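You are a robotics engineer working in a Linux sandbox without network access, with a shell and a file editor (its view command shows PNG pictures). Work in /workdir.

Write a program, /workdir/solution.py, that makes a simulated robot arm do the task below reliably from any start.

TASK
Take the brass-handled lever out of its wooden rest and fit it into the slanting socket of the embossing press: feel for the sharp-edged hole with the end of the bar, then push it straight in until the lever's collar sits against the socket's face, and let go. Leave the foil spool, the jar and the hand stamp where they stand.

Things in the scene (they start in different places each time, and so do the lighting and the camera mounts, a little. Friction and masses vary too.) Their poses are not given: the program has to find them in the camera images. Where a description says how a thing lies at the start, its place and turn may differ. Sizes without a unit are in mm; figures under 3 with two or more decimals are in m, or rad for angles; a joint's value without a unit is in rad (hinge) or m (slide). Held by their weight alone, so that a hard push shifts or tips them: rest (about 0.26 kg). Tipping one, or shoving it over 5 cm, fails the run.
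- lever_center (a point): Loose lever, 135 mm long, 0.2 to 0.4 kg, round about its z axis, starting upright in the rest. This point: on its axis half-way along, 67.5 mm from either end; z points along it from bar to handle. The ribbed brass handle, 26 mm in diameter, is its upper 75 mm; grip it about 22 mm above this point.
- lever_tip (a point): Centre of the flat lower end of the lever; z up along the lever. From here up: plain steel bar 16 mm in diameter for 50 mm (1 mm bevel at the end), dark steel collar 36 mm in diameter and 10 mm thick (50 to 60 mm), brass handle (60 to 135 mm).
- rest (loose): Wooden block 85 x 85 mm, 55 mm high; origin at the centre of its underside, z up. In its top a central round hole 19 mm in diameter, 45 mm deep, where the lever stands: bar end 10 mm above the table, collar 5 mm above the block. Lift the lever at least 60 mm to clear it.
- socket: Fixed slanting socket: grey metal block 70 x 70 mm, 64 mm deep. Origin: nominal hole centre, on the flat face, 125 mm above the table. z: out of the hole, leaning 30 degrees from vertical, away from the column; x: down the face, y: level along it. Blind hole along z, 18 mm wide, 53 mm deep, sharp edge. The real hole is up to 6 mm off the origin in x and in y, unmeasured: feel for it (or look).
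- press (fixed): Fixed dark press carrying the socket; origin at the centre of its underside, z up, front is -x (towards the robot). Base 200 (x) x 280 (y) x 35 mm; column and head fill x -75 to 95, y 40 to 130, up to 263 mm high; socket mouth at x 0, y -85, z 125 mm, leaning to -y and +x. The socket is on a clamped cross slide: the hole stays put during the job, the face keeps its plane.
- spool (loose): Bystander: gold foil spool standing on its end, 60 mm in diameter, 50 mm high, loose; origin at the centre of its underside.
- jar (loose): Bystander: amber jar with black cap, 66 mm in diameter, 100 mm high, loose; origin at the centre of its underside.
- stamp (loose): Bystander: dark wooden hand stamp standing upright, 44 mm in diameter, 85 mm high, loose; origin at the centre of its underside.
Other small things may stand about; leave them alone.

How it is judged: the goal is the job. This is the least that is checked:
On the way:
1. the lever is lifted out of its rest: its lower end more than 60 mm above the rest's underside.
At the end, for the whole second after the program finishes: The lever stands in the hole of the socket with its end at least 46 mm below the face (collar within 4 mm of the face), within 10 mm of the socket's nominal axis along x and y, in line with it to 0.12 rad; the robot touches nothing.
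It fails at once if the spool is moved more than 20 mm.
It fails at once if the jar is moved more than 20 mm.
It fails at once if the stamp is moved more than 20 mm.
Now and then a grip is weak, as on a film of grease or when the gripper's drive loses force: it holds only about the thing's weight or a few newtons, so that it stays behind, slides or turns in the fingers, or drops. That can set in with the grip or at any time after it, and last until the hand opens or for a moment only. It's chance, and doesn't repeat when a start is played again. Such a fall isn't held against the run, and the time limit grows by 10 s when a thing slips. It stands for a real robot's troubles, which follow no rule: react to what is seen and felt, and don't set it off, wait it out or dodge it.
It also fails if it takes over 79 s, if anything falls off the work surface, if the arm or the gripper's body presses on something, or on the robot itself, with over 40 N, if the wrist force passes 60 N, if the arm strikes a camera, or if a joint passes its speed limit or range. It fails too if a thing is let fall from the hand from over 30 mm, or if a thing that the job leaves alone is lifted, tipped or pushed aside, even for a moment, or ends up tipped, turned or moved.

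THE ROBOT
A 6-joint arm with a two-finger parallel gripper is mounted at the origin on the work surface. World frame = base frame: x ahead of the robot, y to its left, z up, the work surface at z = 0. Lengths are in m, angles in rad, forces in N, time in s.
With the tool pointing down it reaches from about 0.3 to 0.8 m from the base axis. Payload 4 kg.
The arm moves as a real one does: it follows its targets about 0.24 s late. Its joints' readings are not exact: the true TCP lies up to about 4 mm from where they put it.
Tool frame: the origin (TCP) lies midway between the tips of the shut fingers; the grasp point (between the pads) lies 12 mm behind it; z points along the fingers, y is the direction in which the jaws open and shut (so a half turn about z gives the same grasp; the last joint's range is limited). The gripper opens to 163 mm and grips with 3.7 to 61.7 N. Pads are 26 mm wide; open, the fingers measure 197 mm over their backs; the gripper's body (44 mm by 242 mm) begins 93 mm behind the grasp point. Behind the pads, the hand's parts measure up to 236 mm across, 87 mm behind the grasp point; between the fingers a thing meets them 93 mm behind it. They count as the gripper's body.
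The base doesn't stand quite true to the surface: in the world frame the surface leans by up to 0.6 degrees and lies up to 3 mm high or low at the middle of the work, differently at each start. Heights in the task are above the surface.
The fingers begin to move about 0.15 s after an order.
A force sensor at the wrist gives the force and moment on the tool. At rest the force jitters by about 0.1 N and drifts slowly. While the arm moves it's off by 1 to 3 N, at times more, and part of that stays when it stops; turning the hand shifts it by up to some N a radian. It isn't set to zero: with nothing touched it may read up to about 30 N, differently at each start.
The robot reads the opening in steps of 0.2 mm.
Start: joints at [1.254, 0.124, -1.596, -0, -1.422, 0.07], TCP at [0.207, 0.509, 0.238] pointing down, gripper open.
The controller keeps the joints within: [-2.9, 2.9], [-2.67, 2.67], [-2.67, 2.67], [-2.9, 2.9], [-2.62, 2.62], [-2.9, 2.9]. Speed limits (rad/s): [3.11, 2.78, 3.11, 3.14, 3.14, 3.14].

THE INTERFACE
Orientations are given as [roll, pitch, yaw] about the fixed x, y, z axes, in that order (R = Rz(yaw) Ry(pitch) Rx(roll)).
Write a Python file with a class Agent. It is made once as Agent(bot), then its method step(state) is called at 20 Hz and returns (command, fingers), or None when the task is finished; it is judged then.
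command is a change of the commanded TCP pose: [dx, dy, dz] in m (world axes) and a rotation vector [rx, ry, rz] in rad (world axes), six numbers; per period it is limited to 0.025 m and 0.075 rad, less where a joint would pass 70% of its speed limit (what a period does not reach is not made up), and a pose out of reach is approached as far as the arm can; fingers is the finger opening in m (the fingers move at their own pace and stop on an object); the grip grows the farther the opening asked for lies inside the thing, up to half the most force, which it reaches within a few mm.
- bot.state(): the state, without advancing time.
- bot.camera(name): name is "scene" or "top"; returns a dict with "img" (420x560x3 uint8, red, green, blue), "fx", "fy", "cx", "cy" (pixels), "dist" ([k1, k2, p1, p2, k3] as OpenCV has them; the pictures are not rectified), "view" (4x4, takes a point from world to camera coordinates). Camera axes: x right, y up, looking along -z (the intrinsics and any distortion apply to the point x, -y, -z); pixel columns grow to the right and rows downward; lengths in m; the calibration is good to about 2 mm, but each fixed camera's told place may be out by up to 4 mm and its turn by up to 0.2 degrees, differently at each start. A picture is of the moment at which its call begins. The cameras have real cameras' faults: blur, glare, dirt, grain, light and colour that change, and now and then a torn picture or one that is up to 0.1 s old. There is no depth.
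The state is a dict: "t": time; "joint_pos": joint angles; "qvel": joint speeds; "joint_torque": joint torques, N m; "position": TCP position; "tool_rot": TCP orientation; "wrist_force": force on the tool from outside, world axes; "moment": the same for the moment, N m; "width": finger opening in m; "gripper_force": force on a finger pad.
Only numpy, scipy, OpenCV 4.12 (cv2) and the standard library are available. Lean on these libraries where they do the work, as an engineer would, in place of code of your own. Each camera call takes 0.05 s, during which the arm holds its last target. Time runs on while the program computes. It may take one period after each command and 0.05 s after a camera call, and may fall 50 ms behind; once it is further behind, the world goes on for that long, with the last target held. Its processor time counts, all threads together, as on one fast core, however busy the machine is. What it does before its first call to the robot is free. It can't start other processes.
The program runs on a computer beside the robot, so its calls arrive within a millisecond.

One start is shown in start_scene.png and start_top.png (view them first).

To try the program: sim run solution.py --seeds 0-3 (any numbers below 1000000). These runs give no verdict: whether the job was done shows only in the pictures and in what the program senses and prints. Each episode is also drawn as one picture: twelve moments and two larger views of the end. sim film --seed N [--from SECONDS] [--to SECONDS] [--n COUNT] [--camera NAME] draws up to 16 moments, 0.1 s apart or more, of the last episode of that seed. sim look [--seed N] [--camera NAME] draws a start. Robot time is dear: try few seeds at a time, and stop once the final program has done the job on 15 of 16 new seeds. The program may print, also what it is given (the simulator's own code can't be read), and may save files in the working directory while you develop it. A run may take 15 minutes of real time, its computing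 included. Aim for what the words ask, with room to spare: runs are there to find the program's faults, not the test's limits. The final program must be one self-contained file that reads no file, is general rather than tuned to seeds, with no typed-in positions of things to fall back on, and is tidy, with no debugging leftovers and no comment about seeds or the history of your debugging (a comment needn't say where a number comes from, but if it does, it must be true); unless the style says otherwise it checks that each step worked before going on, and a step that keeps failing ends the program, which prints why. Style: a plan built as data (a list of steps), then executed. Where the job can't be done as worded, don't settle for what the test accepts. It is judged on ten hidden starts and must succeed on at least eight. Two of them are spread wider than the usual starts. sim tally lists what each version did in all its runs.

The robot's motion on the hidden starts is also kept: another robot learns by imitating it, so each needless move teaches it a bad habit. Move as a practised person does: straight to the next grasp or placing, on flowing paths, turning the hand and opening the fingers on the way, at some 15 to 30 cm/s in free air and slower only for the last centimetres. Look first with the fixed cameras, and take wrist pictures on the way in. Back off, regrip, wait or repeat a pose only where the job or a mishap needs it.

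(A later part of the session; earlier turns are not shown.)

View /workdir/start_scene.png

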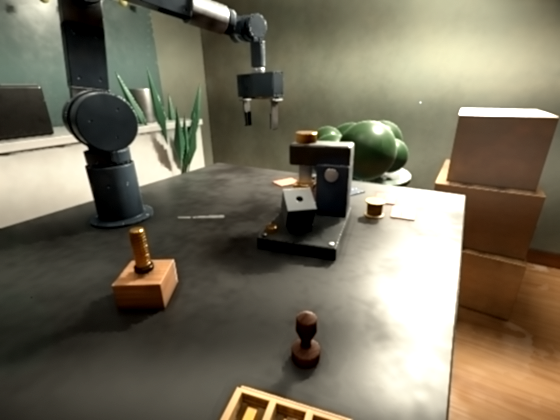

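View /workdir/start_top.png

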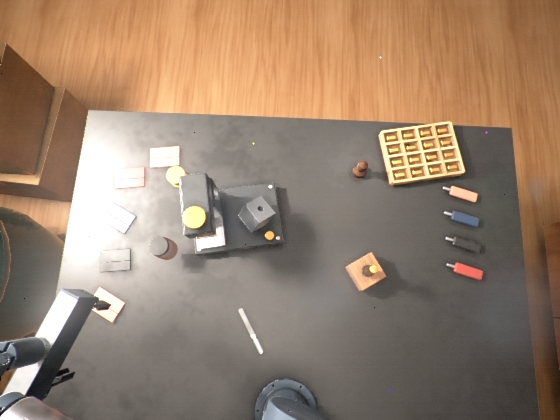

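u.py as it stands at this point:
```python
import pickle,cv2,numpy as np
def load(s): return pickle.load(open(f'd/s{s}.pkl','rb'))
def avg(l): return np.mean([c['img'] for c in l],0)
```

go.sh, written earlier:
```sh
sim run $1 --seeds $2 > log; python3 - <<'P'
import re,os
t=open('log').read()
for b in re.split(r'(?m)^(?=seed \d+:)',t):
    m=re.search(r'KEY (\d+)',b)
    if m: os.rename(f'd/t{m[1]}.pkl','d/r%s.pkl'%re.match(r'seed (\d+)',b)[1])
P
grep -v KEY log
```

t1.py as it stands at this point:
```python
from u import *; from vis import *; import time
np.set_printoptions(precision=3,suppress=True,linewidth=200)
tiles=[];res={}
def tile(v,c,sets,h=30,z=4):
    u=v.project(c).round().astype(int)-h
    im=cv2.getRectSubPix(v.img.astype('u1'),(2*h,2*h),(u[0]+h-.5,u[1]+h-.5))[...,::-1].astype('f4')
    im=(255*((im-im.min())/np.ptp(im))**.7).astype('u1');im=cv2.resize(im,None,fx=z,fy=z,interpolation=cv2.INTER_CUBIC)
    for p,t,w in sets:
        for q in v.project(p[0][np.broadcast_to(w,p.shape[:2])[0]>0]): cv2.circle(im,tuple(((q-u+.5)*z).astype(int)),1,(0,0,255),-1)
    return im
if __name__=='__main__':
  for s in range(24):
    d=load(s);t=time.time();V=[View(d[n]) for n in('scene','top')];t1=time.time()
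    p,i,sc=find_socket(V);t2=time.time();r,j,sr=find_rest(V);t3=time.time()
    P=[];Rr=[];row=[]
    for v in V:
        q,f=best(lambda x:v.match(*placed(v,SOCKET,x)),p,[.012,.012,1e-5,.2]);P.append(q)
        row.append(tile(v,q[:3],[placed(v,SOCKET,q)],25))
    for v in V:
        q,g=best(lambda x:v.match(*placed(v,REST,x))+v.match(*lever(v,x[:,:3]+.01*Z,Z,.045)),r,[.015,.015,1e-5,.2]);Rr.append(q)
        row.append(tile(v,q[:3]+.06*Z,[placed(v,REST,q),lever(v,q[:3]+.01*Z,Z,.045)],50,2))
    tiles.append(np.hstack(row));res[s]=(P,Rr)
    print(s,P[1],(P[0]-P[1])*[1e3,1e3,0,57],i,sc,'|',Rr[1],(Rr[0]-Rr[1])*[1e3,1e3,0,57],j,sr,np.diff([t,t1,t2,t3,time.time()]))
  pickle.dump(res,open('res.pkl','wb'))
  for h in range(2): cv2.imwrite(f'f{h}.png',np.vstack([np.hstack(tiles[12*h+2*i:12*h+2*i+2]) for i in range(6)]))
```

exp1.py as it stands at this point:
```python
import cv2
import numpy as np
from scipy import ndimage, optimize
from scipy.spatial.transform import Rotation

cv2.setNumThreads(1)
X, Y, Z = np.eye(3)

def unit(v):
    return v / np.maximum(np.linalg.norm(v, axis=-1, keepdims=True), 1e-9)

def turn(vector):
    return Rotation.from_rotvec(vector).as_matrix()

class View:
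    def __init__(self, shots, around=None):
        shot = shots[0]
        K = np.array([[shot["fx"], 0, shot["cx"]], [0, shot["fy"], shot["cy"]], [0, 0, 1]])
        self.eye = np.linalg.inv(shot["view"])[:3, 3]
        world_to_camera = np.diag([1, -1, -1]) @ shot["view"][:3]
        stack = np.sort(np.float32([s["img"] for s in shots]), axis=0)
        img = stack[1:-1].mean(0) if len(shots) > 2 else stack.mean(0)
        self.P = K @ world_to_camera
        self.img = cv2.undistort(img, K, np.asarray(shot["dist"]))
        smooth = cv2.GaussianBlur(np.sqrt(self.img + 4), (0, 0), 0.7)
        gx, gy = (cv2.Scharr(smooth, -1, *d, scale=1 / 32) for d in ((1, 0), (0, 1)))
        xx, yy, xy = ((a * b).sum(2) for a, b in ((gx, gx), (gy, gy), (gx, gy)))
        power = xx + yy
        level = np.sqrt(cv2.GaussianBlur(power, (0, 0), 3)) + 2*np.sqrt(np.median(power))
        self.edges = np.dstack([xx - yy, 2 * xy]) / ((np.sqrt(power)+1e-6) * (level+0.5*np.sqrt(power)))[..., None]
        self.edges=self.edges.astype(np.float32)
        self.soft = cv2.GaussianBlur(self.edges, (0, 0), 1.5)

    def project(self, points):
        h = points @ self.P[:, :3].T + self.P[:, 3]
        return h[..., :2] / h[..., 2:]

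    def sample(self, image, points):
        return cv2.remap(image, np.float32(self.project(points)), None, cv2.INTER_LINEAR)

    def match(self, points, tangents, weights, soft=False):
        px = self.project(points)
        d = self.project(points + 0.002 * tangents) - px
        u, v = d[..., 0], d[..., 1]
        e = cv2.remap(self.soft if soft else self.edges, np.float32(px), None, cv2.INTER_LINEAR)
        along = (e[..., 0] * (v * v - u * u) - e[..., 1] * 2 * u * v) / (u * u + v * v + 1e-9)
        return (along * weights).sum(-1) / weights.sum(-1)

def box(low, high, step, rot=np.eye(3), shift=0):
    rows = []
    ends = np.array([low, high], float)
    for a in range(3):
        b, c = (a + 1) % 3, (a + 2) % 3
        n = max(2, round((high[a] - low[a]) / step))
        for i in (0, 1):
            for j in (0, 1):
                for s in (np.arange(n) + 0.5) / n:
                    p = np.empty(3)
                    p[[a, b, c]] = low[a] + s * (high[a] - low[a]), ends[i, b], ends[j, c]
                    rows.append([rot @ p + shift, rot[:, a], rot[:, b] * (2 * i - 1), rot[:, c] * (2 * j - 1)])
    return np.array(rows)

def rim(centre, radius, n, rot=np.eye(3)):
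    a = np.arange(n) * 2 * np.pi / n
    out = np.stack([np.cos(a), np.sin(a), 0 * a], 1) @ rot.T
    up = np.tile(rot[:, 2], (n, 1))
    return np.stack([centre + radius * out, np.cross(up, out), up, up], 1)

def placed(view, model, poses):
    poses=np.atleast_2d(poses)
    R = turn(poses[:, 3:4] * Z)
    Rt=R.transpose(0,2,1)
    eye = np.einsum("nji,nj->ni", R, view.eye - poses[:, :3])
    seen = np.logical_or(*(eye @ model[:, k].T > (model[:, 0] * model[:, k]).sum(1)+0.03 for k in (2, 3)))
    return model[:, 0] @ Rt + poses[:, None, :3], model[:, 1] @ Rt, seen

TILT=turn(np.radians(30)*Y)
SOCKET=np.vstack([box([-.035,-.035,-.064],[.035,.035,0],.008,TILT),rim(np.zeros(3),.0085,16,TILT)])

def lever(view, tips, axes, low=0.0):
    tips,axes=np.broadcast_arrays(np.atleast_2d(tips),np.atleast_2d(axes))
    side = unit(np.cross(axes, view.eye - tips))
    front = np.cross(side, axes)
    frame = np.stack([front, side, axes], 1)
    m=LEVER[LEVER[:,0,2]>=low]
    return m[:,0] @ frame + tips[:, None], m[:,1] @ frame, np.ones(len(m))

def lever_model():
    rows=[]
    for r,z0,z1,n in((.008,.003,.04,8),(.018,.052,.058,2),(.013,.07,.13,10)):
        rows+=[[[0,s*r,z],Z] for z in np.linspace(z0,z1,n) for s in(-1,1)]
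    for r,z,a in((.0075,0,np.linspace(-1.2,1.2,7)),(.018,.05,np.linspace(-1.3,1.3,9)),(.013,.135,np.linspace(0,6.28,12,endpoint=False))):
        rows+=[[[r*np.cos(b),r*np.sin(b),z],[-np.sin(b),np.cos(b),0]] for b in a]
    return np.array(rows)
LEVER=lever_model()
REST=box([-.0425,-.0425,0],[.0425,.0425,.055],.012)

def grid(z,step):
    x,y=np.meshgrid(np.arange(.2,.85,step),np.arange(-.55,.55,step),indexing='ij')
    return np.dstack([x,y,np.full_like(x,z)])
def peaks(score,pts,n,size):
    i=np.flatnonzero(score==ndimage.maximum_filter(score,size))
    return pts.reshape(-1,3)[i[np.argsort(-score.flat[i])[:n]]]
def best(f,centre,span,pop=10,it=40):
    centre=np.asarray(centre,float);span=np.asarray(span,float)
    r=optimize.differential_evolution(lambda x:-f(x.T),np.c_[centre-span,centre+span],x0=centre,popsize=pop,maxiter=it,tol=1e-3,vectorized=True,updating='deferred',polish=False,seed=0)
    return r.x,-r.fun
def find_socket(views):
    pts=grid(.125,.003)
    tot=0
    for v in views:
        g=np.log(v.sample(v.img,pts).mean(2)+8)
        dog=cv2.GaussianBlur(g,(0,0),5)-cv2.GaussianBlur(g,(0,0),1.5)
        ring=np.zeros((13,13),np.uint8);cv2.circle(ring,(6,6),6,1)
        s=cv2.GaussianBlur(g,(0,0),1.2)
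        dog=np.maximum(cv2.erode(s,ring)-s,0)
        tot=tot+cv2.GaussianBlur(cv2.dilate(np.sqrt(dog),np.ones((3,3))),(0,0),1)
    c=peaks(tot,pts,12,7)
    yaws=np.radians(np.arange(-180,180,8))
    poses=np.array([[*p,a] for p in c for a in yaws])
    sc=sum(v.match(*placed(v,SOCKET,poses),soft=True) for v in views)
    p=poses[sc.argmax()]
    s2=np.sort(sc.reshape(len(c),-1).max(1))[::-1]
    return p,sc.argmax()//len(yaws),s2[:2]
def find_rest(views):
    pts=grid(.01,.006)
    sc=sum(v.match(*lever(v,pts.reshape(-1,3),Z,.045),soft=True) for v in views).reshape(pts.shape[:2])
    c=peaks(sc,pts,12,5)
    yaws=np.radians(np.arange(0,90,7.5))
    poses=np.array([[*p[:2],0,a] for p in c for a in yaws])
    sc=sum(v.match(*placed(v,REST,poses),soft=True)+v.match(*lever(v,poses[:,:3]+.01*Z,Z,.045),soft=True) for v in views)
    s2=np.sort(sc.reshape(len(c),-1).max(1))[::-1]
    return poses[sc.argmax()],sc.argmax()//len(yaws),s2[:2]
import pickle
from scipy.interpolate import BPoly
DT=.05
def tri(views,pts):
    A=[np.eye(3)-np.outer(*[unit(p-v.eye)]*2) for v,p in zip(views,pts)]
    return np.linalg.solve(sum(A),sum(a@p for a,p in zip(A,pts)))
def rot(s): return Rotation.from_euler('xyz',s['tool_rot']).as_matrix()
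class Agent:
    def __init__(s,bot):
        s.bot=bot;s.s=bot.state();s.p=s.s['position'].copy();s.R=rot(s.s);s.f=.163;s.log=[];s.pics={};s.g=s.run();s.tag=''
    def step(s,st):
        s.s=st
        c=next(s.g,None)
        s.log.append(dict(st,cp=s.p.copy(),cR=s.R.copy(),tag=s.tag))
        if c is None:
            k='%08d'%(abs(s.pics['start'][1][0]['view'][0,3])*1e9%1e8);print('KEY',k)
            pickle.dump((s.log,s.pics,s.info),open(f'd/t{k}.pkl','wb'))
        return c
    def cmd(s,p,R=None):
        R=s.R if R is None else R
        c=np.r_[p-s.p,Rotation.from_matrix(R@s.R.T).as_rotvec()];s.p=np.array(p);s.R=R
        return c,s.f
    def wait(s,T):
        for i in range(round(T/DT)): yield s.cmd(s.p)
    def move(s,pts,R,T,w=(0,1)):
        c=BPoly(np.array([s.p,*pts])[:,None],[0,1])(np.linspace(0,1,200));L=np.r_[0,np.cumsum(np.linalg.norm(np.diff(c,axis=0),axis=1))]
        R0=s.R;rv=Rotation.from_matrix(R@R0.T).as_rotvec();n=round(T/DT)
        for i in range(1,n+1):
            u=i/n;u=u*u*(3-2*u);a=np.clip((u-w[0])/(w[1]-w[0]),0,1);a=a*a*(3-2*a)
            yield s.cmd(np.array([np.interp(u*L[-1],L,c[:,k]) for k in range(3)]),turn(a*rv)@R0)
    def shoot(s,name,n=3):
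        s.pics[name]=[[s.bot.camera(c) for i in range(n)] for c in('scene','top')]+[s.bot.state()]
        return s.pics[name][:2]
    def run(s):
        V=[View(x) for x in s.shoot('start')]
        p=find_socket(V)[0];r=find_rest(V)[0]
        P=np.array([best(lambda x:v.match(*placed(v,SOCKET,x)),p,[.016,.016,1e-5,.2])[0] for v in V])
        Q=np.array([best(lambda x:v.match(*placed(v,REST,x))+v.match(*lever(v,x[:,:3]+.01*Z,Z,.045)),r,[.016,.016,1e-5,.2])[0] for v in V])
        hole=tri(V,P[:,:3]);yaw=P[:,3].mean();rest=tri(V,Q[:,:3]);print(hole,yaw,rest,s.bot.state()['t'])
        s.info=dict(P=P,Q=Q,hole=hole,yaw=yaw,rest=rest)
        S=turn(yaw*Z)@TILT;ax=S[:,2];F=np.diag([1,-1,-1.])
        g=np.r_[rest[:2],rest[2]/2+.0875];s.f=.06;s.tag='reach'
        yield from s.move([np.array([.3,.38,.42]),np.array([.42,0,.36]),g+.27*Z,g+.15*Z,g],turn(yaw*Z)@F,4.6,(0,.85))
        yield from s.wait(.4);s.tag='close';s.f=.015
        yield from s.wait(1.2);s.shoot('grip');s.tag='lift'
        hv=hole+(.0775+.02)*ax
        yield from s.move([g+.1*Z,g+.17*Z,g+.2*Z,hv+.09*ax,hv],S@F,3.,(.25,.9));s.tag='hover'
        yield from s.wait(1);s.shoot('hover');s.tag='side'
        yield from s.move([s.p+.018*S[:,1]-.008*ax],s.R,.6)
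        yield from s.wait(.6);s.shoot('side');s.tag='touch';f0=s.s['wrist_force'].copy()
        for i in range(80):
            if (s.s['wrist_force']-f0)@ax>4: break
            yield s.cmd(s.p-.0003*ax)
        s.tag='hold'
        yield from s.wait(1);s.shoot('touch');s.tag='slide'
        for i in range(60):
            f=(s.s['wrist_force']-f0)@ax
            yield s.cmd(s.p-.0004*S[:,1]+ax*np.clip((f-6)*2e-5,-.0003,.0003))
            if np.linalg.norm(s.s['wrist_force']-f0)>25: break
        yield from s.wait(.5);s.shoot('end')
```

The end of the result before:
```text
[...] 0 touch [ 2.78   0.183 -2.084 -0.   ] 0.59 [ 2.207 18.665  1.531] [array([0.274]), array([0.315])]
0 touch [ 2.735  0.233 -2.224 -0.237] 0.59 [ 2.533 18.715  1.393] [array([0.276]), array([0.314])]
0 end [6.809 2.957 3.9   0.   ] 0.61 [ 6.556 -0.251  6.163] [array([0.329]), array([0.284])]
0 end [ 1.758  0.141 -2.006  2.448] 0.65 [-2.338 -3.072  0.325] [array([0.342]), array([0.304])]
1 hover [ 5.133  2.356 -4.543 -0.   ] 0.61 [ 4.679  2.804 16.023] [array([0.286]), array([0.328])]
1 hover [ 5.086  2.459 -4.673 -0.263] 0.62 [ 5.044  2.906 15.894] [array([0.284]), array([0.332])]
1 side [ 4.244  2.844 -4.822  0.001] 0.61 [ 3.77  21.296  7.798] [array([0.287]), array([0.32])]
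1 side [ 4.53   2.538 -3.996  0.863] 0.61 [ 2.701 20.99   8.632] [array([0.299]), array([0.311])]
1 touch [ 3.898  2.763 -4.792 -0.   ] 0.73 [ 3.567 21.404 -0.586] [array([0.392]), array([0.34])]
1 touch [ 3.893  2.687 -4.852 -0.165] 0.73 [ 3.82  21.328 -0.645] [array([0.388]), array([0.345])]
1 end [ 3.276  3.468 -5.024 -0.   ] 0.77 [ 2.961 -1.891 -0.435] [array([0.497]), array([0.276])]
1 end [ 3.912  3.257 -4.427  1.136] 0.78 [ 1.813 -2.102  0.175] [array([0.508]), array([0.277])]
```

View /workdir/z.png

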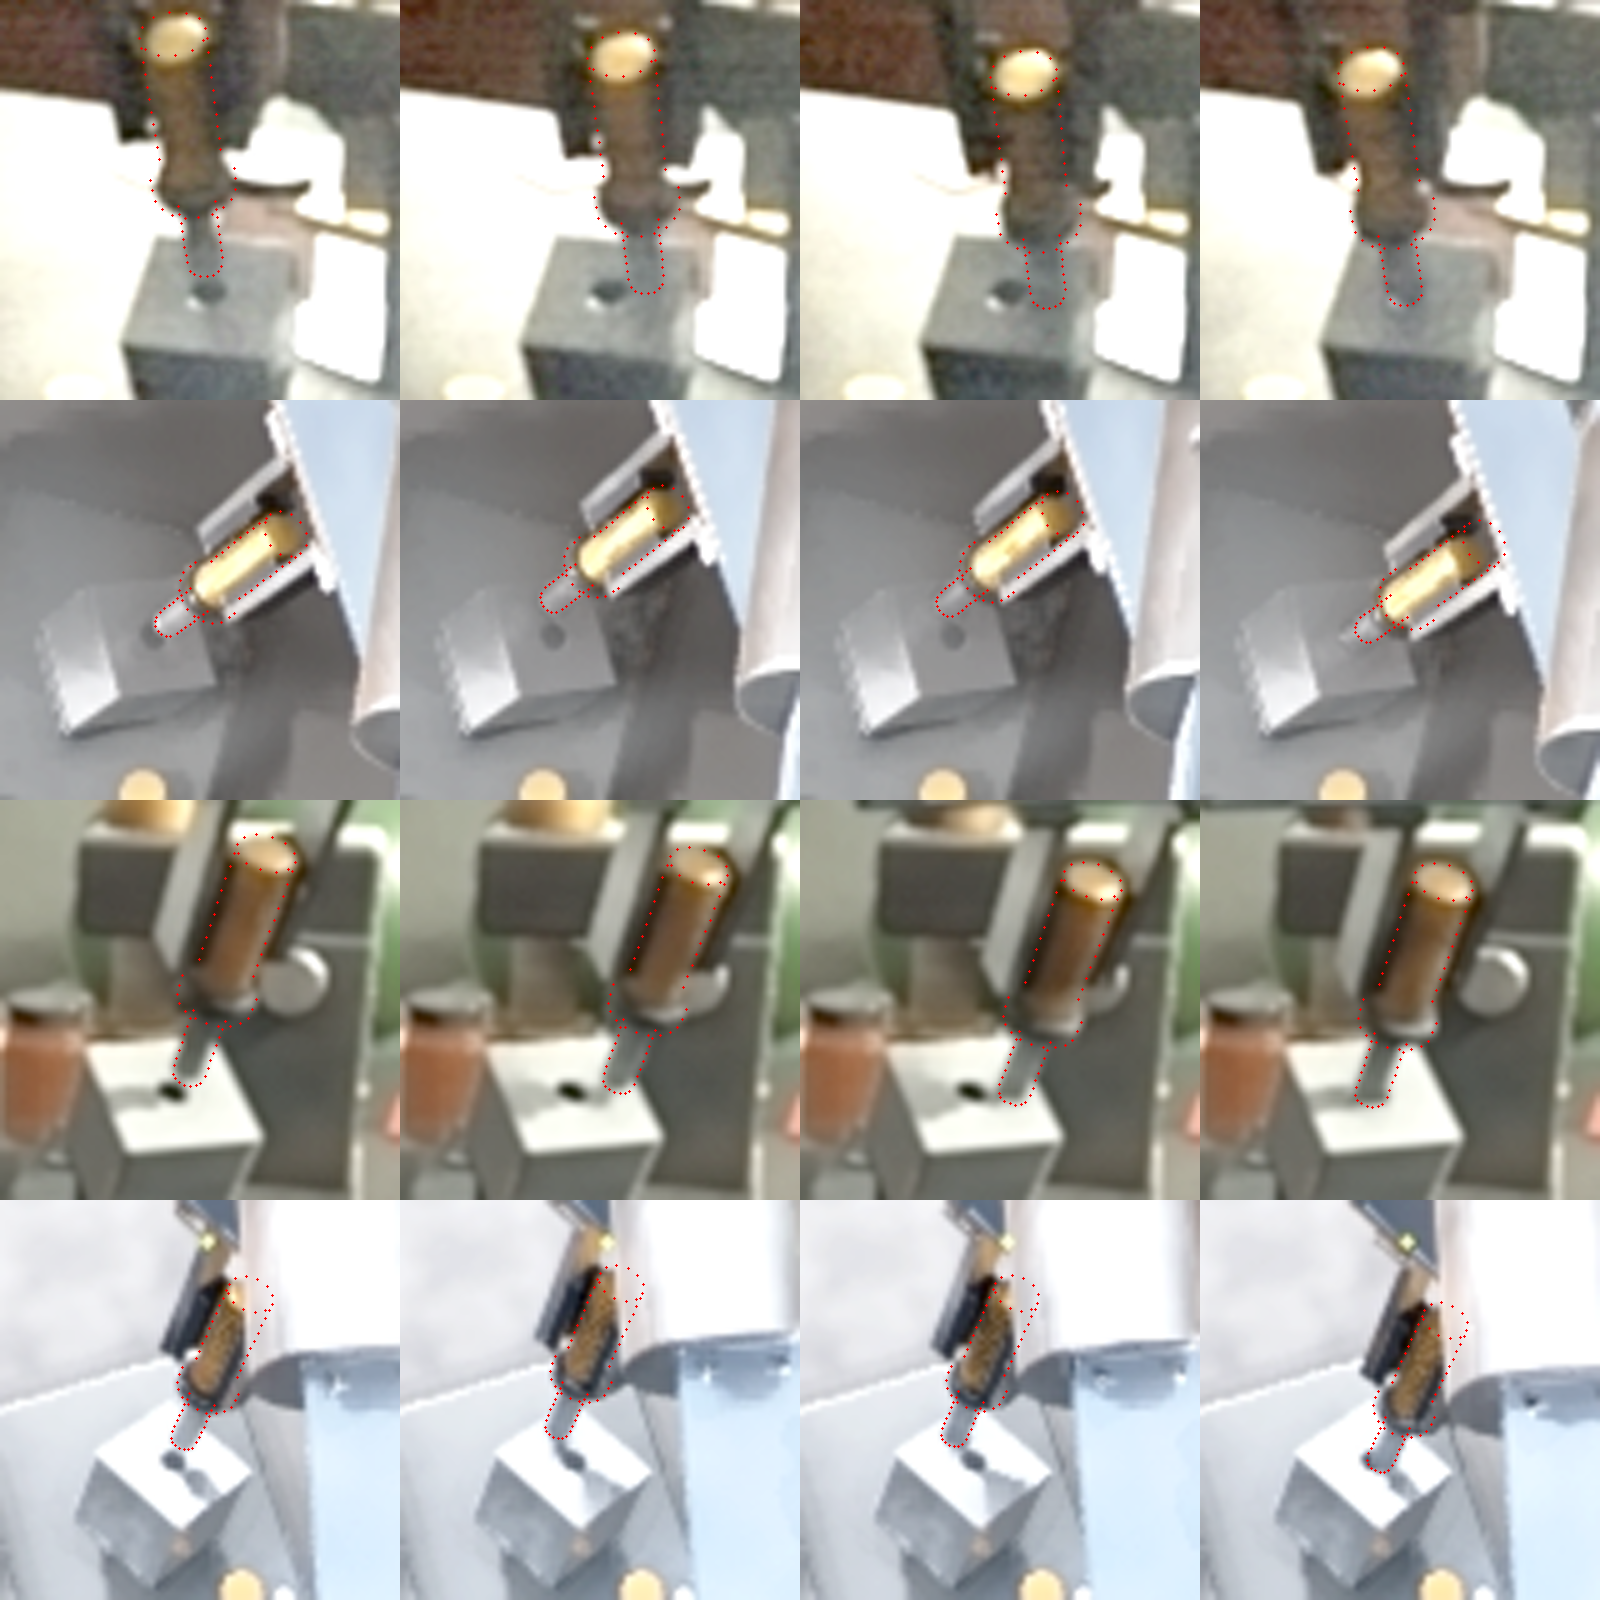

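```bash
cd /workdir; cat > solution.py <<'E'
"""Take the lever out of its rest and seat it in the slanting socket of the press.

Edge models of the socket, the rest and the lever are fitted to both fixed cameras.
In front of the socket the lever is measured again, in the hand and against the hole,
so that camera and arm errors cancel; the wrist force finds the rest of the way in.
"""
from collections import Counter, namedtuple

import cv2
import numpy as np
from scipy import ndimage, optimize
from scipy.interpolate import BSpline
from scipy.spatial.transform import Rotation

cv2.setNumThreads(1)

# Each step names the Agent method that does it and where to go on if it fails.
Step = namedtuple("Step", "name fallback tries")
PLAN = [
    Step("find_socket", "find_socket", 3),
    Step("find_lever", "find_lever", 4),
    Step("reach", "let_go", 3),
    Step("grip", "let_go", 4),
    Step("carry", "let_go", 4),
    Step("sight", "back_off", 4),
    Step("enter", "back_off", 4),
    Step("push", "back_off", 4),
    Step("release", "find_lever", 3),
]
# Steps that are only taken after a mishap, each with the step of the plan it leads back to.
RECOVERY = {"let_go": "find_lever", "back_off": "sight"}

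DT = 0.05
X, Y, Z = np.eye(3)
CAMERAS = ("scene", "top")

BAR, HANDLE_FOOT, LENGTH = 0.050, 0.060, 0.135  # heights on the lever, from its tip
GRIP_HEIGHT = 0.0895
HANDLE_WIDTH = 0.026
TIP_IN_REST = 0.010
MOUTH_HEIGHT = 0.125
LEAN = Rotation.from_euler("y", 30, degrees=True).as_matrix()
PAD_SETBACK = 0.012  # from the TCP back to the grasp point
OVER_PRESS = 0.32  # TCP height that clears the head of the press

OPEN, SHUT = 0.060, 0.012
HOVER = 0.035  # gap between tip and face at which the lever is sighted
FREE_SPEED = 0.29
FEEL_FORCE, SEAT_FORCE, BUMP_FORCE = 4.0, 10.0, 20.0


class Mishap(Exception):
    """A step did not work. It may name a better step to go on with than the plan's."""

    def __init__(self, why, fallback=None):
        super().__init__(why)
        self.fallback = fallback


# ---------------------------------------------------------------- geometry

def unit(v):
    return v / np.maximum(np.linalg.norm(v, axis=-1, keepdims=True), 1e-9)


def turn(vector):
    return Rotation.from_rotvec(vector).as_matrix()


def ease(u):
    u = np.clip(u, 0, 1)
    return u * u * (3 - 2 * u)


def across(v, axis):
    """The part of v that is square to the unit vector axis."""
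    return v - axis * (v @ axis)


def frame(axis, side):
    """Rotation with its z along axis and its y as near to side as that allows."""
    side = unit(across(side, axis))
    return np.column_stack([np.cross(side, axis), side, axis])


# ---------------------------------------------------------------- edge models

def box_edges(low, high, spacing):
    """Samples of a box's edges: rows of (point, tangent, normals of the two faces)."""
    rows, ends = [], np.array([low, high])
    for a in range(3):
        b, c = (a + 1) % 3, (a + 2) % 3
        n = round((high[a] - low[a]) / spacing)
        for i, j in np.ndindex(2, 2):
            for s in (np.arange(n) + 0.5) / n:
                point = np.empty(3)
                point[[a, b, c]] = low[a] + s * (high[a] - low[a]), ends[i, b], ends[j, c]
                along, first, second = np.eye(3)[[a, b, c]]
                rows.append([point, along, first * (2 * i - 1), second * (2 * j - 1)])
    return np.array(rows)


def arc(radius, height, middle, half_angle, n, sense=1):
    """Samples of an arc about z: rows of (point, tangent)."""
    angles = middle + half_angle * ((2 * np.arange(n) + 1) / n - 1)
    out = np.column_stack([np.cos(angles), np.sin(angles), np.zeros(n)])
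    return np.stack([radius * out + height * Z, sense * np.cross(Z, out)], 1)


def flanks(radius, low, high, n):
    """Samples of the two sides of a cylinder that is seen from +x."""
    return np.array([[s * radius * Y + z * Z, s * Z]
                     for z in np.linspace(low, high, n) for s in (-1, 1)])


HOLE = np.hstack([arc(0.008, 0, 0, np.pi, 16), np.tile(Z, (16, 2, 1))])
SOCKET = np.vstack([box_edges([-0.035, -0.035, -0.064], [0.035, 0.035, 0], 0.008), HOLE]) @ LEAN.T
REST = box_edges([-0.0425, -0.0425, 0], [0.0425, 0.0425, 0.055], 0.012)
# The lever as seen from +x. The outline of the brass runs anticlockwise.
BRASS = np.vstack([flanks(0.0125, 0.068, 0.130, 8), arc(0.0125, HANDLE_FOOT, 0, 1.3, 5),
                   arc(0.012, LENGTH, np.pi, 1.4, 6)])
HEAD = np.vstack([flanks(0.018, 0.053, 0.057, 2), arc(0.0175, BAR, 0, 1.4, 9),
                  flanks(0.013, 0.072, 0.128, 5), arc(0.012, LENGTH, 0, np.pi, 12)])
WHOLE = np.vstack([HEAD, flanks(0.008, 0.003, 0.028, 7), arc(0.0075, 0.0005, 0, 1.3, 7)])


# ---------------------------------------------------------------- vision

class View:
    """Rectified edge maps of a few pictures from one camera, or of a window in them."""

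    def __init__(self, shots, around=None, half=80):
        shot = shots[0]
        told = np.array([[shot["fx"], 0, shot["cx"]], [0, shot["fy"], shot["cy"]], [0, 0, 1]])
        extrinsics = np.diag([1, -1, -1]) @ shot["view"][:3]
        self.eye = np.linalg.inv(shot["view"])[:3, 3]
        self.matrix = told @ extrinsics
        window, size = told.copy(), shot["img"].shape[1::-1]
        if around is not None:
            window[:2, 2] -= np.round(self.project(around)) - half
            self.matrix, size = window @ extrinsics, (2 * half, 2 * half)
        maps = cv2.initUndistortRectifyMap(told, np.asarray(shot["dist"]), None, window, size,
                                           cv2.CV_32FC1)
        a, b, c = (np.float32(cv2.remap(s["img"], *maps, cv2.INTER_LINEAR,
                                        borderMode=cv2.BORDER_REPLICATE)) for s in shots)
        self.img = (a + b + c) / 3

        tone = cv2.GaussianBlur(np.sqrt(self.img + 4), (0, 0), 0.7)
        gx, gy = (cv2.Scharr(tone, -1, *d, scale=1 / 32) for d in ((1, 0), (0, 1)))
        xx, yy, xy = (np.einsum("ijk,ijk->ij", p, q) for p, q in ((gx, gx), (gy, gy), (gx, gy)))
        strength = np.sqrt(xx + yy) + 1e-6
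        edges = np.dstack([xx - yy, 2 * xy]) / (strength * self.contrast(strength))[..., None]
        warm = np.dstack([g[..., 0] - g[..., 2] for g in (gx, gy)])
        warm /= self.contrast(np.hypot(warm[..., 0], warm[..., 1]))[..., None]
        # Channels: edge direction as a doubled angle, and the slope of red against blue.
        self.sharp = np.dstack([edges, warm])
        self.soft = cv2.GaussianBlur(self.sharp, (0, 0), 1.5)

    @staticmethod
    def contrast(strength):
        """What an edge's strength is measured against: its neighbourhood and the grain."""
        nearby = np.sqrt(cv2.GaussianBlur(strength * strength, (0, 0), 3))
        return nearby + 0.5 * strength + 2 * float(np.median(strength[::3, ::3])) + 0.01

    def project(self, points):
        h = points @ self.matrix[:, :3].T + self.matrix[:, 3]
        return h[..., :2] / h[..., 2:]

    def sample(self, image, points):
        return cv2.remap(image, np.float32(self.project(points)), None, cv2.INTER_LINEAR)

    def agreement(self, points, tangents, soft):
        """Per sample: how well an edge runs along it, and whether its inside is the warmer."""
        d = unit(self.project(points + 0.002 * tangents) - self.project(points))
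        u, v = d[..., 0], d[..., 1]
        e = self.sample(self.soft if soft else self.sharp, points)
        return e[..., 0] * (v * v - u * u) - e[..., 1] * 2 * u * v, e[..., 2] * v - e[..., 3] * u

    def block_score(self, model, poses, soft=False):
        """Match of a box model at each of the poses (x, y, z, yaw)."""
        back = turn(-poses[:, 3:] * Z)
        eye = np.einsum("nij,nj->ni", back, self.eye - poses[:, :3])
        seen = np.logical_or(*(eye @ model[:, k].T > (model[:, 0] * model[:, k]).sum(1) + 0.03
                               for k in (2, 3)))
        edge, _ = self.agreement(model[:, 0] @ back + poses[:, None, :3], model[:, 1] @ back, soft)
        return (edge * seen).sum(1) / seen.sum(1)

    def lever_score(self, model, tips, axes, soft=False):
        """Match of the lever's outline for each pair of tip and axis."""
        tips, axes = np.broadcast_arrays(np.atleast_2d(tips), axes)
        side = unit(np.cross(axes, self.eye - tips))
        basis = np.stack([np.cross(side, axes), side, axes], 1)
        rows = np.vstack([model, BRASS])
        edge, warm = self.agreement(rows[:, 0] @ basis + tips[:, None], rows[:, 1] @ basis, soft)
        return edge[:, :len(model)].mean(1) + 0.6 * warm[:, len(model):].mean(1)


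def maximise(score, centre, span, population=10, rounds=35):
    """Best parameters within centre +- span for a score that takes many rows at once."""
    bounds = np.column_stack([np.subtract(centre, span), np.add(centre, span)])
    result = optimize.differential_evolution(
        lambda x: -score(x.T), bounds, x0=centre, popsize=population, maxiter=rounds, tol=1e-3,
        vectorized=True, updating="deferred", polish=False, seed=0)
    return result.x, -result.fun


def table_grid(height, spacing):
    x, y = np.meshgrid(np.arange(0.2, 0.85, spacing), np.arange(-0.56, 0.5, spacing), indexing="ij")
    return np.dstack([x, y, np.full_like(x, height)])


def peaks(score, points, count):
    tops = np.flatnonzero(score == ndimage.maximum_filter(score, 5))
    return points.reshape(-1, 3)[tops[np.argsort(-score.flat[tops])[:count]]]


def locate(views, score, places, yaws):
    """Fit a thing on the table, starting from likely places.

    Returns its position, its yaw, its score, and for each camera the shift that takes
    a true point near the thing to where that camera's calibration puts it.
    """
    poses = np.array([[*p + dz * Z, yaw] for p in places for dz in (-0.005, 0.005) for yaw in yaws])
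    start = poses[np.argmax(sum(score(v, poses, True) for v in views))]

    def level(x):
        return np.insert(np.atleast_2d(x), 2, start[2], axis=1)

    fits = [maximise(lambda x: score(v, level(x), False), start[[0, 1, 3]], [0.02, 0.02, 0.2])
            for v in views]
    found = np.vstack([level(x) for x, _ in fits])
    rays = [unit(p - v.eye) for v, p in zip(views, found[:, :3])]
    squares = [np.eye(3) - np.outer(r, r) for r in rays]
    position = np.linalg.solve(sum(squares), sum(s @ p for s, p in zip(squares, found[:, :3])))
    shifts = [s @ (p - position) for s, p in zip(squares, found[:, :3])]
    return position, found[:, 3].mean(), np.mean([s for _, s in fits]), shifts


def locate_socket(views):
    """Try the socket's model wherever both cameras see a dark spot at the mouth's height."""
    points = table_grid(MOUTH_HEIGHT, 0.003)
    ring = cv2.circle(np.zeros((13, 13), np.uint8), (6, 6), 6, 1)
    spots = 0
    for view in views:
        grey = cv2.GaussianBlur(np.log(view.sample(view.img, points).mean(2) + 8), (0, 0), 1.2)
        depth = np.sqrt(np.maximum(cv2.erode(grey, ring) - grey, 0))
        spots = spots + cv2.GaussianBlur(cv2.dilate(depth, np.ones((3, 3))), (0, 0), 1)
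    return locate(views, lambda v, poses, soft: v.block_score(SOCKET, poses, soft),
                  peaks(spots, points, 20), np.radians(np.arange(-180, 180, 8)))


def locate_rest(views):
    """Try the rest with the lever in it wherever an upright handle shows."""
    def handle(view, places, soft):
        return view.lever_score(HEAD, places + TIP_IN_REST * Z, Z, soft)

    def score(view, poses, soft):
        return view.block_score(REST, poses, soft) + handle(view, poses[:, :3], soft)

    points = table_grid(0, 0.008)
    likely = sum(handle(v, points.reshape(-1, 3), True) for v in views).reshape(points.shape[:2])
    return locate(views, score, peaks(likely, points, 12), np.radians(np.arange(0, 90, 7.5)))


# ---------------------------------------------------------------- the robot's program

class Agent:
    def __init__(self, bot):
        self.bot = bot
        self.sense(bot.state())
        self.target, self.target_rot = self.position.copy(), self.rot.copy()
        self.fingers = self.state["width"]
        self.views = None
        self.commands = self.execute()

    def step(self, state):
        self.sense(state)
        return next(self.commands, None)

    def execute(self):
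        """Run the plan; after a mishap go on with the step's fallback, a few times at most."""
        names = [step.name for step in PLAN]
        following = dict(zip(names, names[1:] + [None])) | RECOVERY
        steps, failures, name = dict(zip(names, PLAN)), Counter(), names[0]
        while name:
            self.doing = name
            try:
                yield from getattr(self, name)()
                name = following[name]
            except Mishap as mishap:
                print(f"{self.state['t']:.1f} s, {name}: {mishap}")
                failures[name] += 1
                if name not in steps or failures[name] >= steps[name].tries:
                    print(f"Giving up: {name} keeps failing.")
                    return
                name = mishap.fallback or steps[name].fallback
        print("The lever is seated in the socket.")

    # ---- sensing

    def sense(self, state):
        self.state = state
        self.position = np.array(state["position"])
        self.rot = Rotation.from_euler("xyz", state["tool_rot"]).as_matrix()
        self.force = np.array(state["wrist_force"])

    def look(self, around=None):
        shots = [[self.bot.camera(name) for name in CAMERAS] for _ in range(3)]
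        self.sense(self.bot.state())
        return [View(series, around) for series in zip(*shots)]

    def holding(self):
        return abs(self.state["width"] - HANDLE_WIDTH) < 0.004

    def check_held(self):
        if not self.holding():
            raise Mishap("the lever has left the fingers", "let_go")

    def tip(self):
        """The held lever's tip in the socket's frame."""
        return (self.position + self.rot @ self.held_tip - self.hole) @ self.socket

    def load(self):
        """The contact force in the socket's frame."""
        return (self.force - self.free_force) @ self.socket

    # ---- moving

    def command(self, position, rot=None):
        rot = self.target_rot if rot is None else rot
        change = np.r_[position - self.target,
                       Rotation.from_matrix(rot @ self.target_rot.T).as_rotvec()]
        self.target, self.target_rot = position, rot
        return change, self.fingers

    def nudge(self, velocity):
        """One period's motion at a velocity given in the socket's frame."""
        return self.command(self.target + self.socket @ velocity * DT)

    def hold(self, until, limit):
        for _ in range(round(limit / DT)):
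            if until():
                return
            yield self.command(self.target)

    def settle(self, speed=0.012):
        yield from self.hold(lambda: False, 0.15)
        yield from self.hold(lambda: np.abs(self.state["qvel"]).max() < speed, 0.6)

    def glide(self, corners, rot=None, speed=FREE_SPEED, turning=(0, 1), point=np.zeros(3),
              watch=None):
        """Lead a point of the tool along a rounded polyline, turning on a part of the way."""
        start_rot = self.target_rot
        swing = Rotation.from_matrix((start_rot if rot is None else rot) @ start_rot.T).as_rotvec()
        corners = np.array([self.target + start_rot @ point, *corners])
        degree = min(2, len(corners) - 1)
        knots = np.pad(np.linspace(0, 1, len(corners) - degree + 1), degree, "edge")
        curve = BSpline(knots, corners, degree)(np.linspace(0, 1, 300))
        run = np.r_[0, np.cumsum(np.linalg.norm(np.diff(curve, axis=0), axis=1))]
        cruise = max(run[-1] / speed, 1.2 * np.linalg.norm(swing) / (turning[1] - turning[0]), 0.1)
        ramp = min(0.6, np.sqrt(0.6 * cruise))
        times = np.arange(DT / 2, cruise + ramp, DT)
        pace = np.cumsum(ease(times / ramp) * ease((cruise + ramp - times) / ramp))
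        felt = self.force
        for done in pace / pace[-1]:
            if np.linalg.norm(self.force - felt) > BUMP_FORCE:
                yield from self.stop()
                raise Mishap("the hand has run into something")
            felt = felt + 0.02 * (self.force - felt)
            if watch:
                watch()
            now = turn(ease((done - turning[0]) / (turning[1] - turning[0])) * swing) @ start_rot
            place = np.array([np.interp(done * run[-1], run, c) for c in curve.T])
            yield self.command(place - now @ point, now)

    def stop(self):
        """Take the target back to where the arm is now."""
        here = self.position
        while np.linalg.norm(here - self.target) > 1e-4:
            gap = here - self.target
            yield self.command(self.target + unit(gap) * min(np.linalg.norm(gap), 0.02))

    def socket_rot(self):
        """The tool's orientation that puts the held lever in line with the hole, jaws level."""
        return self.socket @ frame(self.held_axis, -Y).T

    # ---- the steps

    def find_socket(self):
        self.views = self.look()
        self.hole, yaw, score, self.shifts = locate_socket(self.views)
        print("socket", self.hole, yaw, score)
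        if score < 0.2 or abs(self.hole[2] - MOUTH_HEIGHT) > 0.025:
            raise Mishap("the socket is not to be seen")
        self.heading = turn(yaw * Z)
        self.socket = self.heading @ LEAN
        yield from ()

    def find_lever(self):
        views, self.views = self.views or self.look(), None
        rest, _, score, _ = locate_rest(views)
        print("rest", rest, score)
        if score < 0.55 or abs(rest[2]) > 0.025:
            raise Mishap("the lever is not to be seen")
        self.lever_tip, self.lever_axis = rest * [1, 1, 0.5] + TIP_IN_REST * Z, Z
        self.grasp_rot = self.heading @ frame(-Z, -Y)
        yield from ()

    def reach(self):
        back = -self.grasp_rot[:, 2]
        grasp = self.lever_tip + GRIP_HEIGHT * self.lever_axis - PAD_SETBACK * back
        corners = [grasp + 0.17 * back, grasp + 0.02 * back, grasp]
        if self.target[1] > self.hole[1] + 0.05:
            way = grasp - self.target
            rise, middle = self.target + 0.05 * way, self.target + 0.55 * way
            middle[0] = max(middle[0], 0.42)
            corners = [np.r_[p[:2], OVER_PRESS] for p in (rise, middle)] + corners
        self.fingers = OPEN
        yield from self.glide(corners, self.grasp_rot, turning=(0, 0.88))
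        yield from self.hold(lambda: np.linalg.norm(self.position - grasp) < 0.005, 1.0)
        if np.linalg.norm(self.position - grasp) > 0.006:
            raise Mishap("the hand has not arrived at the lever")

    def grip(self):
        self.fingers = SHUT
        yield from self.hold(lambda: self.holding() and self.state["gripper_force"] > 25, 1.0)
        yield from self.hold(lambda: False, 0.1)
        if not self.holding() or self.state["gripper_force"] < 15:
            raise Mishap("no firm hold of the handle")
        self.held_tip = self.rot.T @ (self.lever_tip - self.position)
        self.held_axis = self.rot.T @ self.lever_axis

    def carry(self):
        out = self.socket[:, 2]
        start = self.target + self.target_rot @ self.held_tip
        corners = [start + 0.02 * Z, start + 0.15 * Z, self.hole + (HOVER + 0.04) * out,
                   self.hole + HOVER * out]
        yield from self.glide(corners, self.socket_rot(), speed=0.25, turning=(0.2, 0.95),
                              point=self.held_tip, watch=self.check_held)
        yield from self.settle()

    def sight(self):
        """Measure how the lever sits in the hand, in the same pictures that show the hole."""
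        views = self.look(self.position)
        self.check_held()
        self.free_force = self.force
        tip, axis = self.position + self.rot @ self.held_tip, self.rot @ self.held_axis
        basis = frame(axis, self.rot[:, 1])
        pivot = self.position - PAD_SETBACK * self.rot[:, 2]

        def pose(x):
            swung = turn(x[:, 3:] * basis[:, 1])
            return pivot + x[:, :3] @ basis.T + swung @ (tip - pivot), swung @ axis

        def score(x, soft=False):
            tips, axes = pose(x)
            return sum(v.lever_score(WHOLE, tips + s, axes, soft)
                       for v, s in zip(views, self.shifts)) / 2

        x, fit = maximise(score, np.zeros(4), [0.01, 0.009, 0.012, 1e-4], 15)
        print("sight", x * 1000, fit)
        if fit < 0.2:
            raise Mishap("the lever is not to be seen in the hand")
        (tip,), (axis,) = pose(x[None])
        self.held_tip, self.held_axis = self.rot.T @ (tip - self.position), self.rot.T @ axis
        yield from ()

    def enter(self):
        """Put the tip into the hole; if it lands on the face, feel for the hole from there."""
        out = self.socket[:, 2]
        aim = self.hole + self.target - self.position
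        yield from self.glide([aim + 0.014 * out, aim + 0.004 * out], self.socket_rot(), speed=0.07,
                              point=self.held_tip, watch=self.check_held)
        while self.load()[2] < FEEL_FORCE - 1:
            self.check_held()
            if self.tip()[2] < -0.005:
                return
            yield self.nudge(np.r_[-1.5 * self.tip()[:2] + self.give(), -0.009])
        yield from self.feel()

    def give(self):
        """Sideways velocity that yields to the wall of the hole."""
        side = self.load()[:2]
        return unit(side) * np.clip(0.0007 * (np.linalg.norm(side) - 1), 0, 0.006)

    def feel(self):
        """Slide the tip over the face in a spiral, pressing lightly, until it sinks."""
        face, angle, pitch = self.tip()[2], 0.0, 0.0025
        print("feel", self.state["t"], self.tip() * 1000)
        spot = self.tip()[:2]
        centre = spot.copy()
        for _ in range(round(14 / DT)):
            self.check_held()
            tip, load = self.tip(), self.load()
            if tip[2] < face - 0.003:
                return
            slide = self.give()
            if load[2] > 1.5 and tip[2] > face - 0.001:
                radius = 0.001 + pitch * angle / (2 * np.pi)
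                angle += min(0.009 / radius, 3.5) * DT
                ahead = centre + radius * np.array([np.cos(angle), np.sin(angle)])
                slide = 0.3 * slide + (ahead - spot) / DT + 0.7 * (spot - tip[:2])
                spot = ahead
            yield self.nudge(np.r_[slide, np.clip(0.0009 * (load[2] - FEEL_FORCE), -0.006, 0.006)])
        raise Mishap("the tip has not found the hole")

    def push(self):
        """Push straight in, yielding sideways, until the collar meets the face."""
        print("push", self.state["t"], self.tip() * 1000)
        pressed = 0
        for _ in range(round(8 / DT)):
            self.check_held()
            left, load = BAR + self.tip()[2], self.load()
            pressed = pressed + 1 if load[2] > 0.7 * SEAT_FORCE else 0
            if left < -0.008 or pressed > (2 if left < 0.003 else 25):
                break
            speed = np.clip(2.0 * (left - 0.003), 0.009, 0.04) * min(1 - load[2] / SEAT_FORCE, 1)
            yield self.nudge(np.r_[self.give(), -max(speed, -0.006)])
        print("pushed", self.state["t"], self.tip() * 1000, self.load())
        gap = self.collar_gap()
        if max(left - 0.005, gap - 0.006) > 0:
            raise Mishap(f"the lever has stopped {max(left, gap) * 1000:.0f} mm short")

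    def collar_gap(self):
        """How far the pictures put the collar from the face; infinite with no lever in the hole."""
        out = self.socket[:, 2]
        views = self.look(self.hole + 0.04 * out)

        def score(x):
            tips = self.hole + (x - BAR * Z) @ self.socket.T
            return sum(v.lever_score(HEAD, tips + s, out) for v, s in zip(views, self.shifts)) / 2

        x, fit = maximise(score, [0, 0, 0.025], [0.002, 0.002, 0.03], 20, 20)
        print("gap", x * 1000, fit)
        return x[2] if fit > 0.2 else np.inf

    def release(self):
        self.fingers = OPEN
        yield from self.hold(lambda: self.state["width"] > HANDLE_WIDTH + 0.008, 1.0)
        if self.state["width"] < HANDLE_WIDTH + 0.008:
            raise Mishap("the fingers do not open", "release")
        yield from self.glide([self.target - 0.075 * self.target_rot[:, 2]], speed=0.2)
        yield from self.settle(0.05)
        if self.collar_gap() > 0.006:
            raise Mishap("the lever has not stayed seated")

    def back_off(self):
        rise = max(HOVER - self.tip()[2], 0.002)
        yield from self.glide([self.target + rise * self.socket[:, 2]], speed=0.08)
        yield from self.settle()

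    def let_go(self):
        self.look()
        yield from self.hold(lambda: False, 1.5)
        self.look()
        raise Mishap("stop")
E
cat > dbg_tail.py <<'E'

import pickle
np.set_printoptions(precision=3, suppress=True)
class Spy:
    def __init__(s,bot): s.bot=bot;s.pics=[];s.a=None
    def state(s): return s.bot.state()
    def camera(s,n):
        c=s.bot.camera(n);s.pics.append((s.a.doing,n,c,len(s.a.log)));return c
Base=Agent
class Agent(Base):
    def __init__(s,bot):
        s.log=[];spy=Spy(bot);spy.a=s;Base.__init__(s,spy)
    def step(s,st):
        try: c=Base.step(s,st)
        except Exception:
            import traceback;print(traceback.format_exc());c=None
        s.log.append(dict(st,cp=s.target.copy(),tag=s.doing,**{k:getattr(s,k,None) for k in('held_tip','held_axis','free_force')}))
        if c is None or st['t']>78.5 and not getattr(s,'saved',0):
            s.saved=1
            k='%08d'%(abs(s.bot.pics[1][2]['view'][0,3])*1e9%1e8);print('KEY',k)
            pickle.dump((s.log,s.bot.pics,{k:getattr(s,k,None) for k in('hole','socket','shifts','lever_tip')}),open(f'd/t{k}.pkl','wb'))
        return c
E
sed -i '1s/.*/if [ $1 = dbg.py ]; then cat solution.py dbg_tail.py > dbg.py; fi\n&/' go.sh
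python3 - <<'E'
from u import *; import solution as S, time
np.set_printoptions(precision=3,suppress=True)
for s in range(24):
    d=load(s);t=time.time();V=[S.View(d[n][:3]) for n in S.CAMERAS];a=S.locate_socket(V);b=S.locate_rest(V)
    print(s,a[0],'%.3f %.2f'%a[1:3],b[0],'%.2f %.2f'%b[1:3],round(time.time()-t,2), [round(v.lever_score(S.HEAD,b[0]+.01*S.Z+h,S.Z)[0],2) for v,h in zip(V,b[3])])
E
```

```text
0 [0.59  0.05  0.131] -1.259 0.52 [ 0.567 -0.281  0.004] 0.61 1.40 0.47 [np.float64(0.8), np.float64(0.68)]
1 [0.643 0.141 0.122] -0.806 0.57 [ 0.445 -0.285 -0.004] 0.92 1.35 0.38 [np.float64(0.93), np.float64(0.59)]
2 [ 0.532 -0.036  0.124] -1.289 0.54 [ 0.511 -0.272 -0.   ] 0.22 1.30 0.38 [np.float64(0.72), np.float64(0.53)]
3 [0.483 0.032 0.123] -1.008 0.58 [ 0.45  -0.288 -0.003] 1.04 1.25 0.38 [np.float64(0.69), np.float64(0.62)]
4 [0.564 0.087 0.13 ] -1.297 0.54 [ 0.568 -0.237  0.005] 0.06 1.30 0.38 [np.float64(0.89), np.float64(0.55)]
5 [ 0.542 -0.023  0.126] -1.187 0.59 [ 0.368 -0.355 -0.006] 0.71 1.37 0.38 [np.float64(0.87), np.float64(0.72)]
6 [ 0.586 -0.032  0.125] -1.114 0.60 [ 0.479 -0.348  0.002] 1.03 1.33 0.36 [np.float64(0.94), np.float64(0.67)]
7 [ 0.643 -0.044  0.128] -1.201 0.64 [ 0.38  -0.396 -0.002] 1.51 1.43 0.39 [np.float64(0.83), np.float64(0.78)]
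8 [ 0.497 -0.002  0.119] -0.872 0.62 [ 0.427 -0.411 -0.002] -0.04 1.42 0.38 [np.float64(0.83), np.float64(0.74)]
9 [0.686 0.028 0.127] -0.890 0.52 [ 0.541 -0.197  0.005] 1.50 1.18 0.36 [np.float64(0.76), np.float64(0.4)]
10 [ 0.565 -0.079  0.128] -1.247 0.58 [ 0.467 -0.358  0.002] 0.63 1.40 0.36 [np.float64(0.84), np.float64(0.62)]
11 [ 0.418 -0.083  0.123] -1.306 0.66 [ 0.375 -0.251 -0.003] 0.18 1.15 0.35 [np.float64(0.77), np.float64(0.44)]
12 [0.46  0.098 0.122] -1.252 0.67 [ 0.56 -0.28 -0.  ] 0.48 1.42 0.34 [np.float64(0.9), np.float64(0.58)]
13 [ 0.639 -0.081  0.128] -1.164 0.54 [ 0.529 -0.307  0.002] 0.67 1.27 0.36 [np.float64(0.66), np.float64(0.65)]
14 [0.568 0.049 0.124] -0.888 0.57 [ 0.591 -0.171  0.   ] 0.10 1.08 0.39 [np.float64(0.65), np.float64(0.42)]
15 [ 0.517 -0.093  0.12 ] -1.329 0.63 [ 0.492 -0.405 -0.009] 0.68 1.47 0.35 [np.float64(0.92), np.float64(0.87)]
16 [0.507 0.083 0.125] -1.147 0.58 [ 0.602 -0.235  0.002] 0.41 1.28 0.36 [np.float64(0.88), np.float64(0.45)]
17 [ 0.659 -0.011  0.125] -1.101 0.60 [ 0.606 -0.279 -0.007] 0.89 1.38 0.36 [np.float64(0.9), np.float64(0.65)]
18 [0.524 0.035 0.122] -1.310 0.53 [ 0.608 -0.326 -0.   ] 1.05 1.16 0.36 [np.float64(0.79), np.float64(0.47)]
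19 [0.571 0.078 0.128] -1.303 0.60 [ 0.443 -0.383 -0.001] 0.58 1.58 0.39 [np.float64(0.82), np.float64(0.85)]
20 [0.613 0.022 0.127] -1.025 0.61 [ 0.423 -0.322  0.003] 1.49 1.33 0.38 [np.float64(0.69), np.float64(0.74)]
21 [ 0.585 -0.073  0.13 ] -1.294 0.60 [ 0.547 -0.347  0.006] 0.24 1.50 0.39 [np.float64(0.82), np.float64(0.89)]
22 [0.678 0.004 0.123] -0.946 0.62 [ 0.52  -0.37   0.002] 0.08 1.53 0.39 [np.float64(0.9), np.float64(0.87)]
23 [ 0.601 -0.068  0.129] -1.260 0.60 [ 0.57  -0.307  0.007] -0.05 1.40 0.36 [np.float64(0.79), np.float64(0.77)]
```

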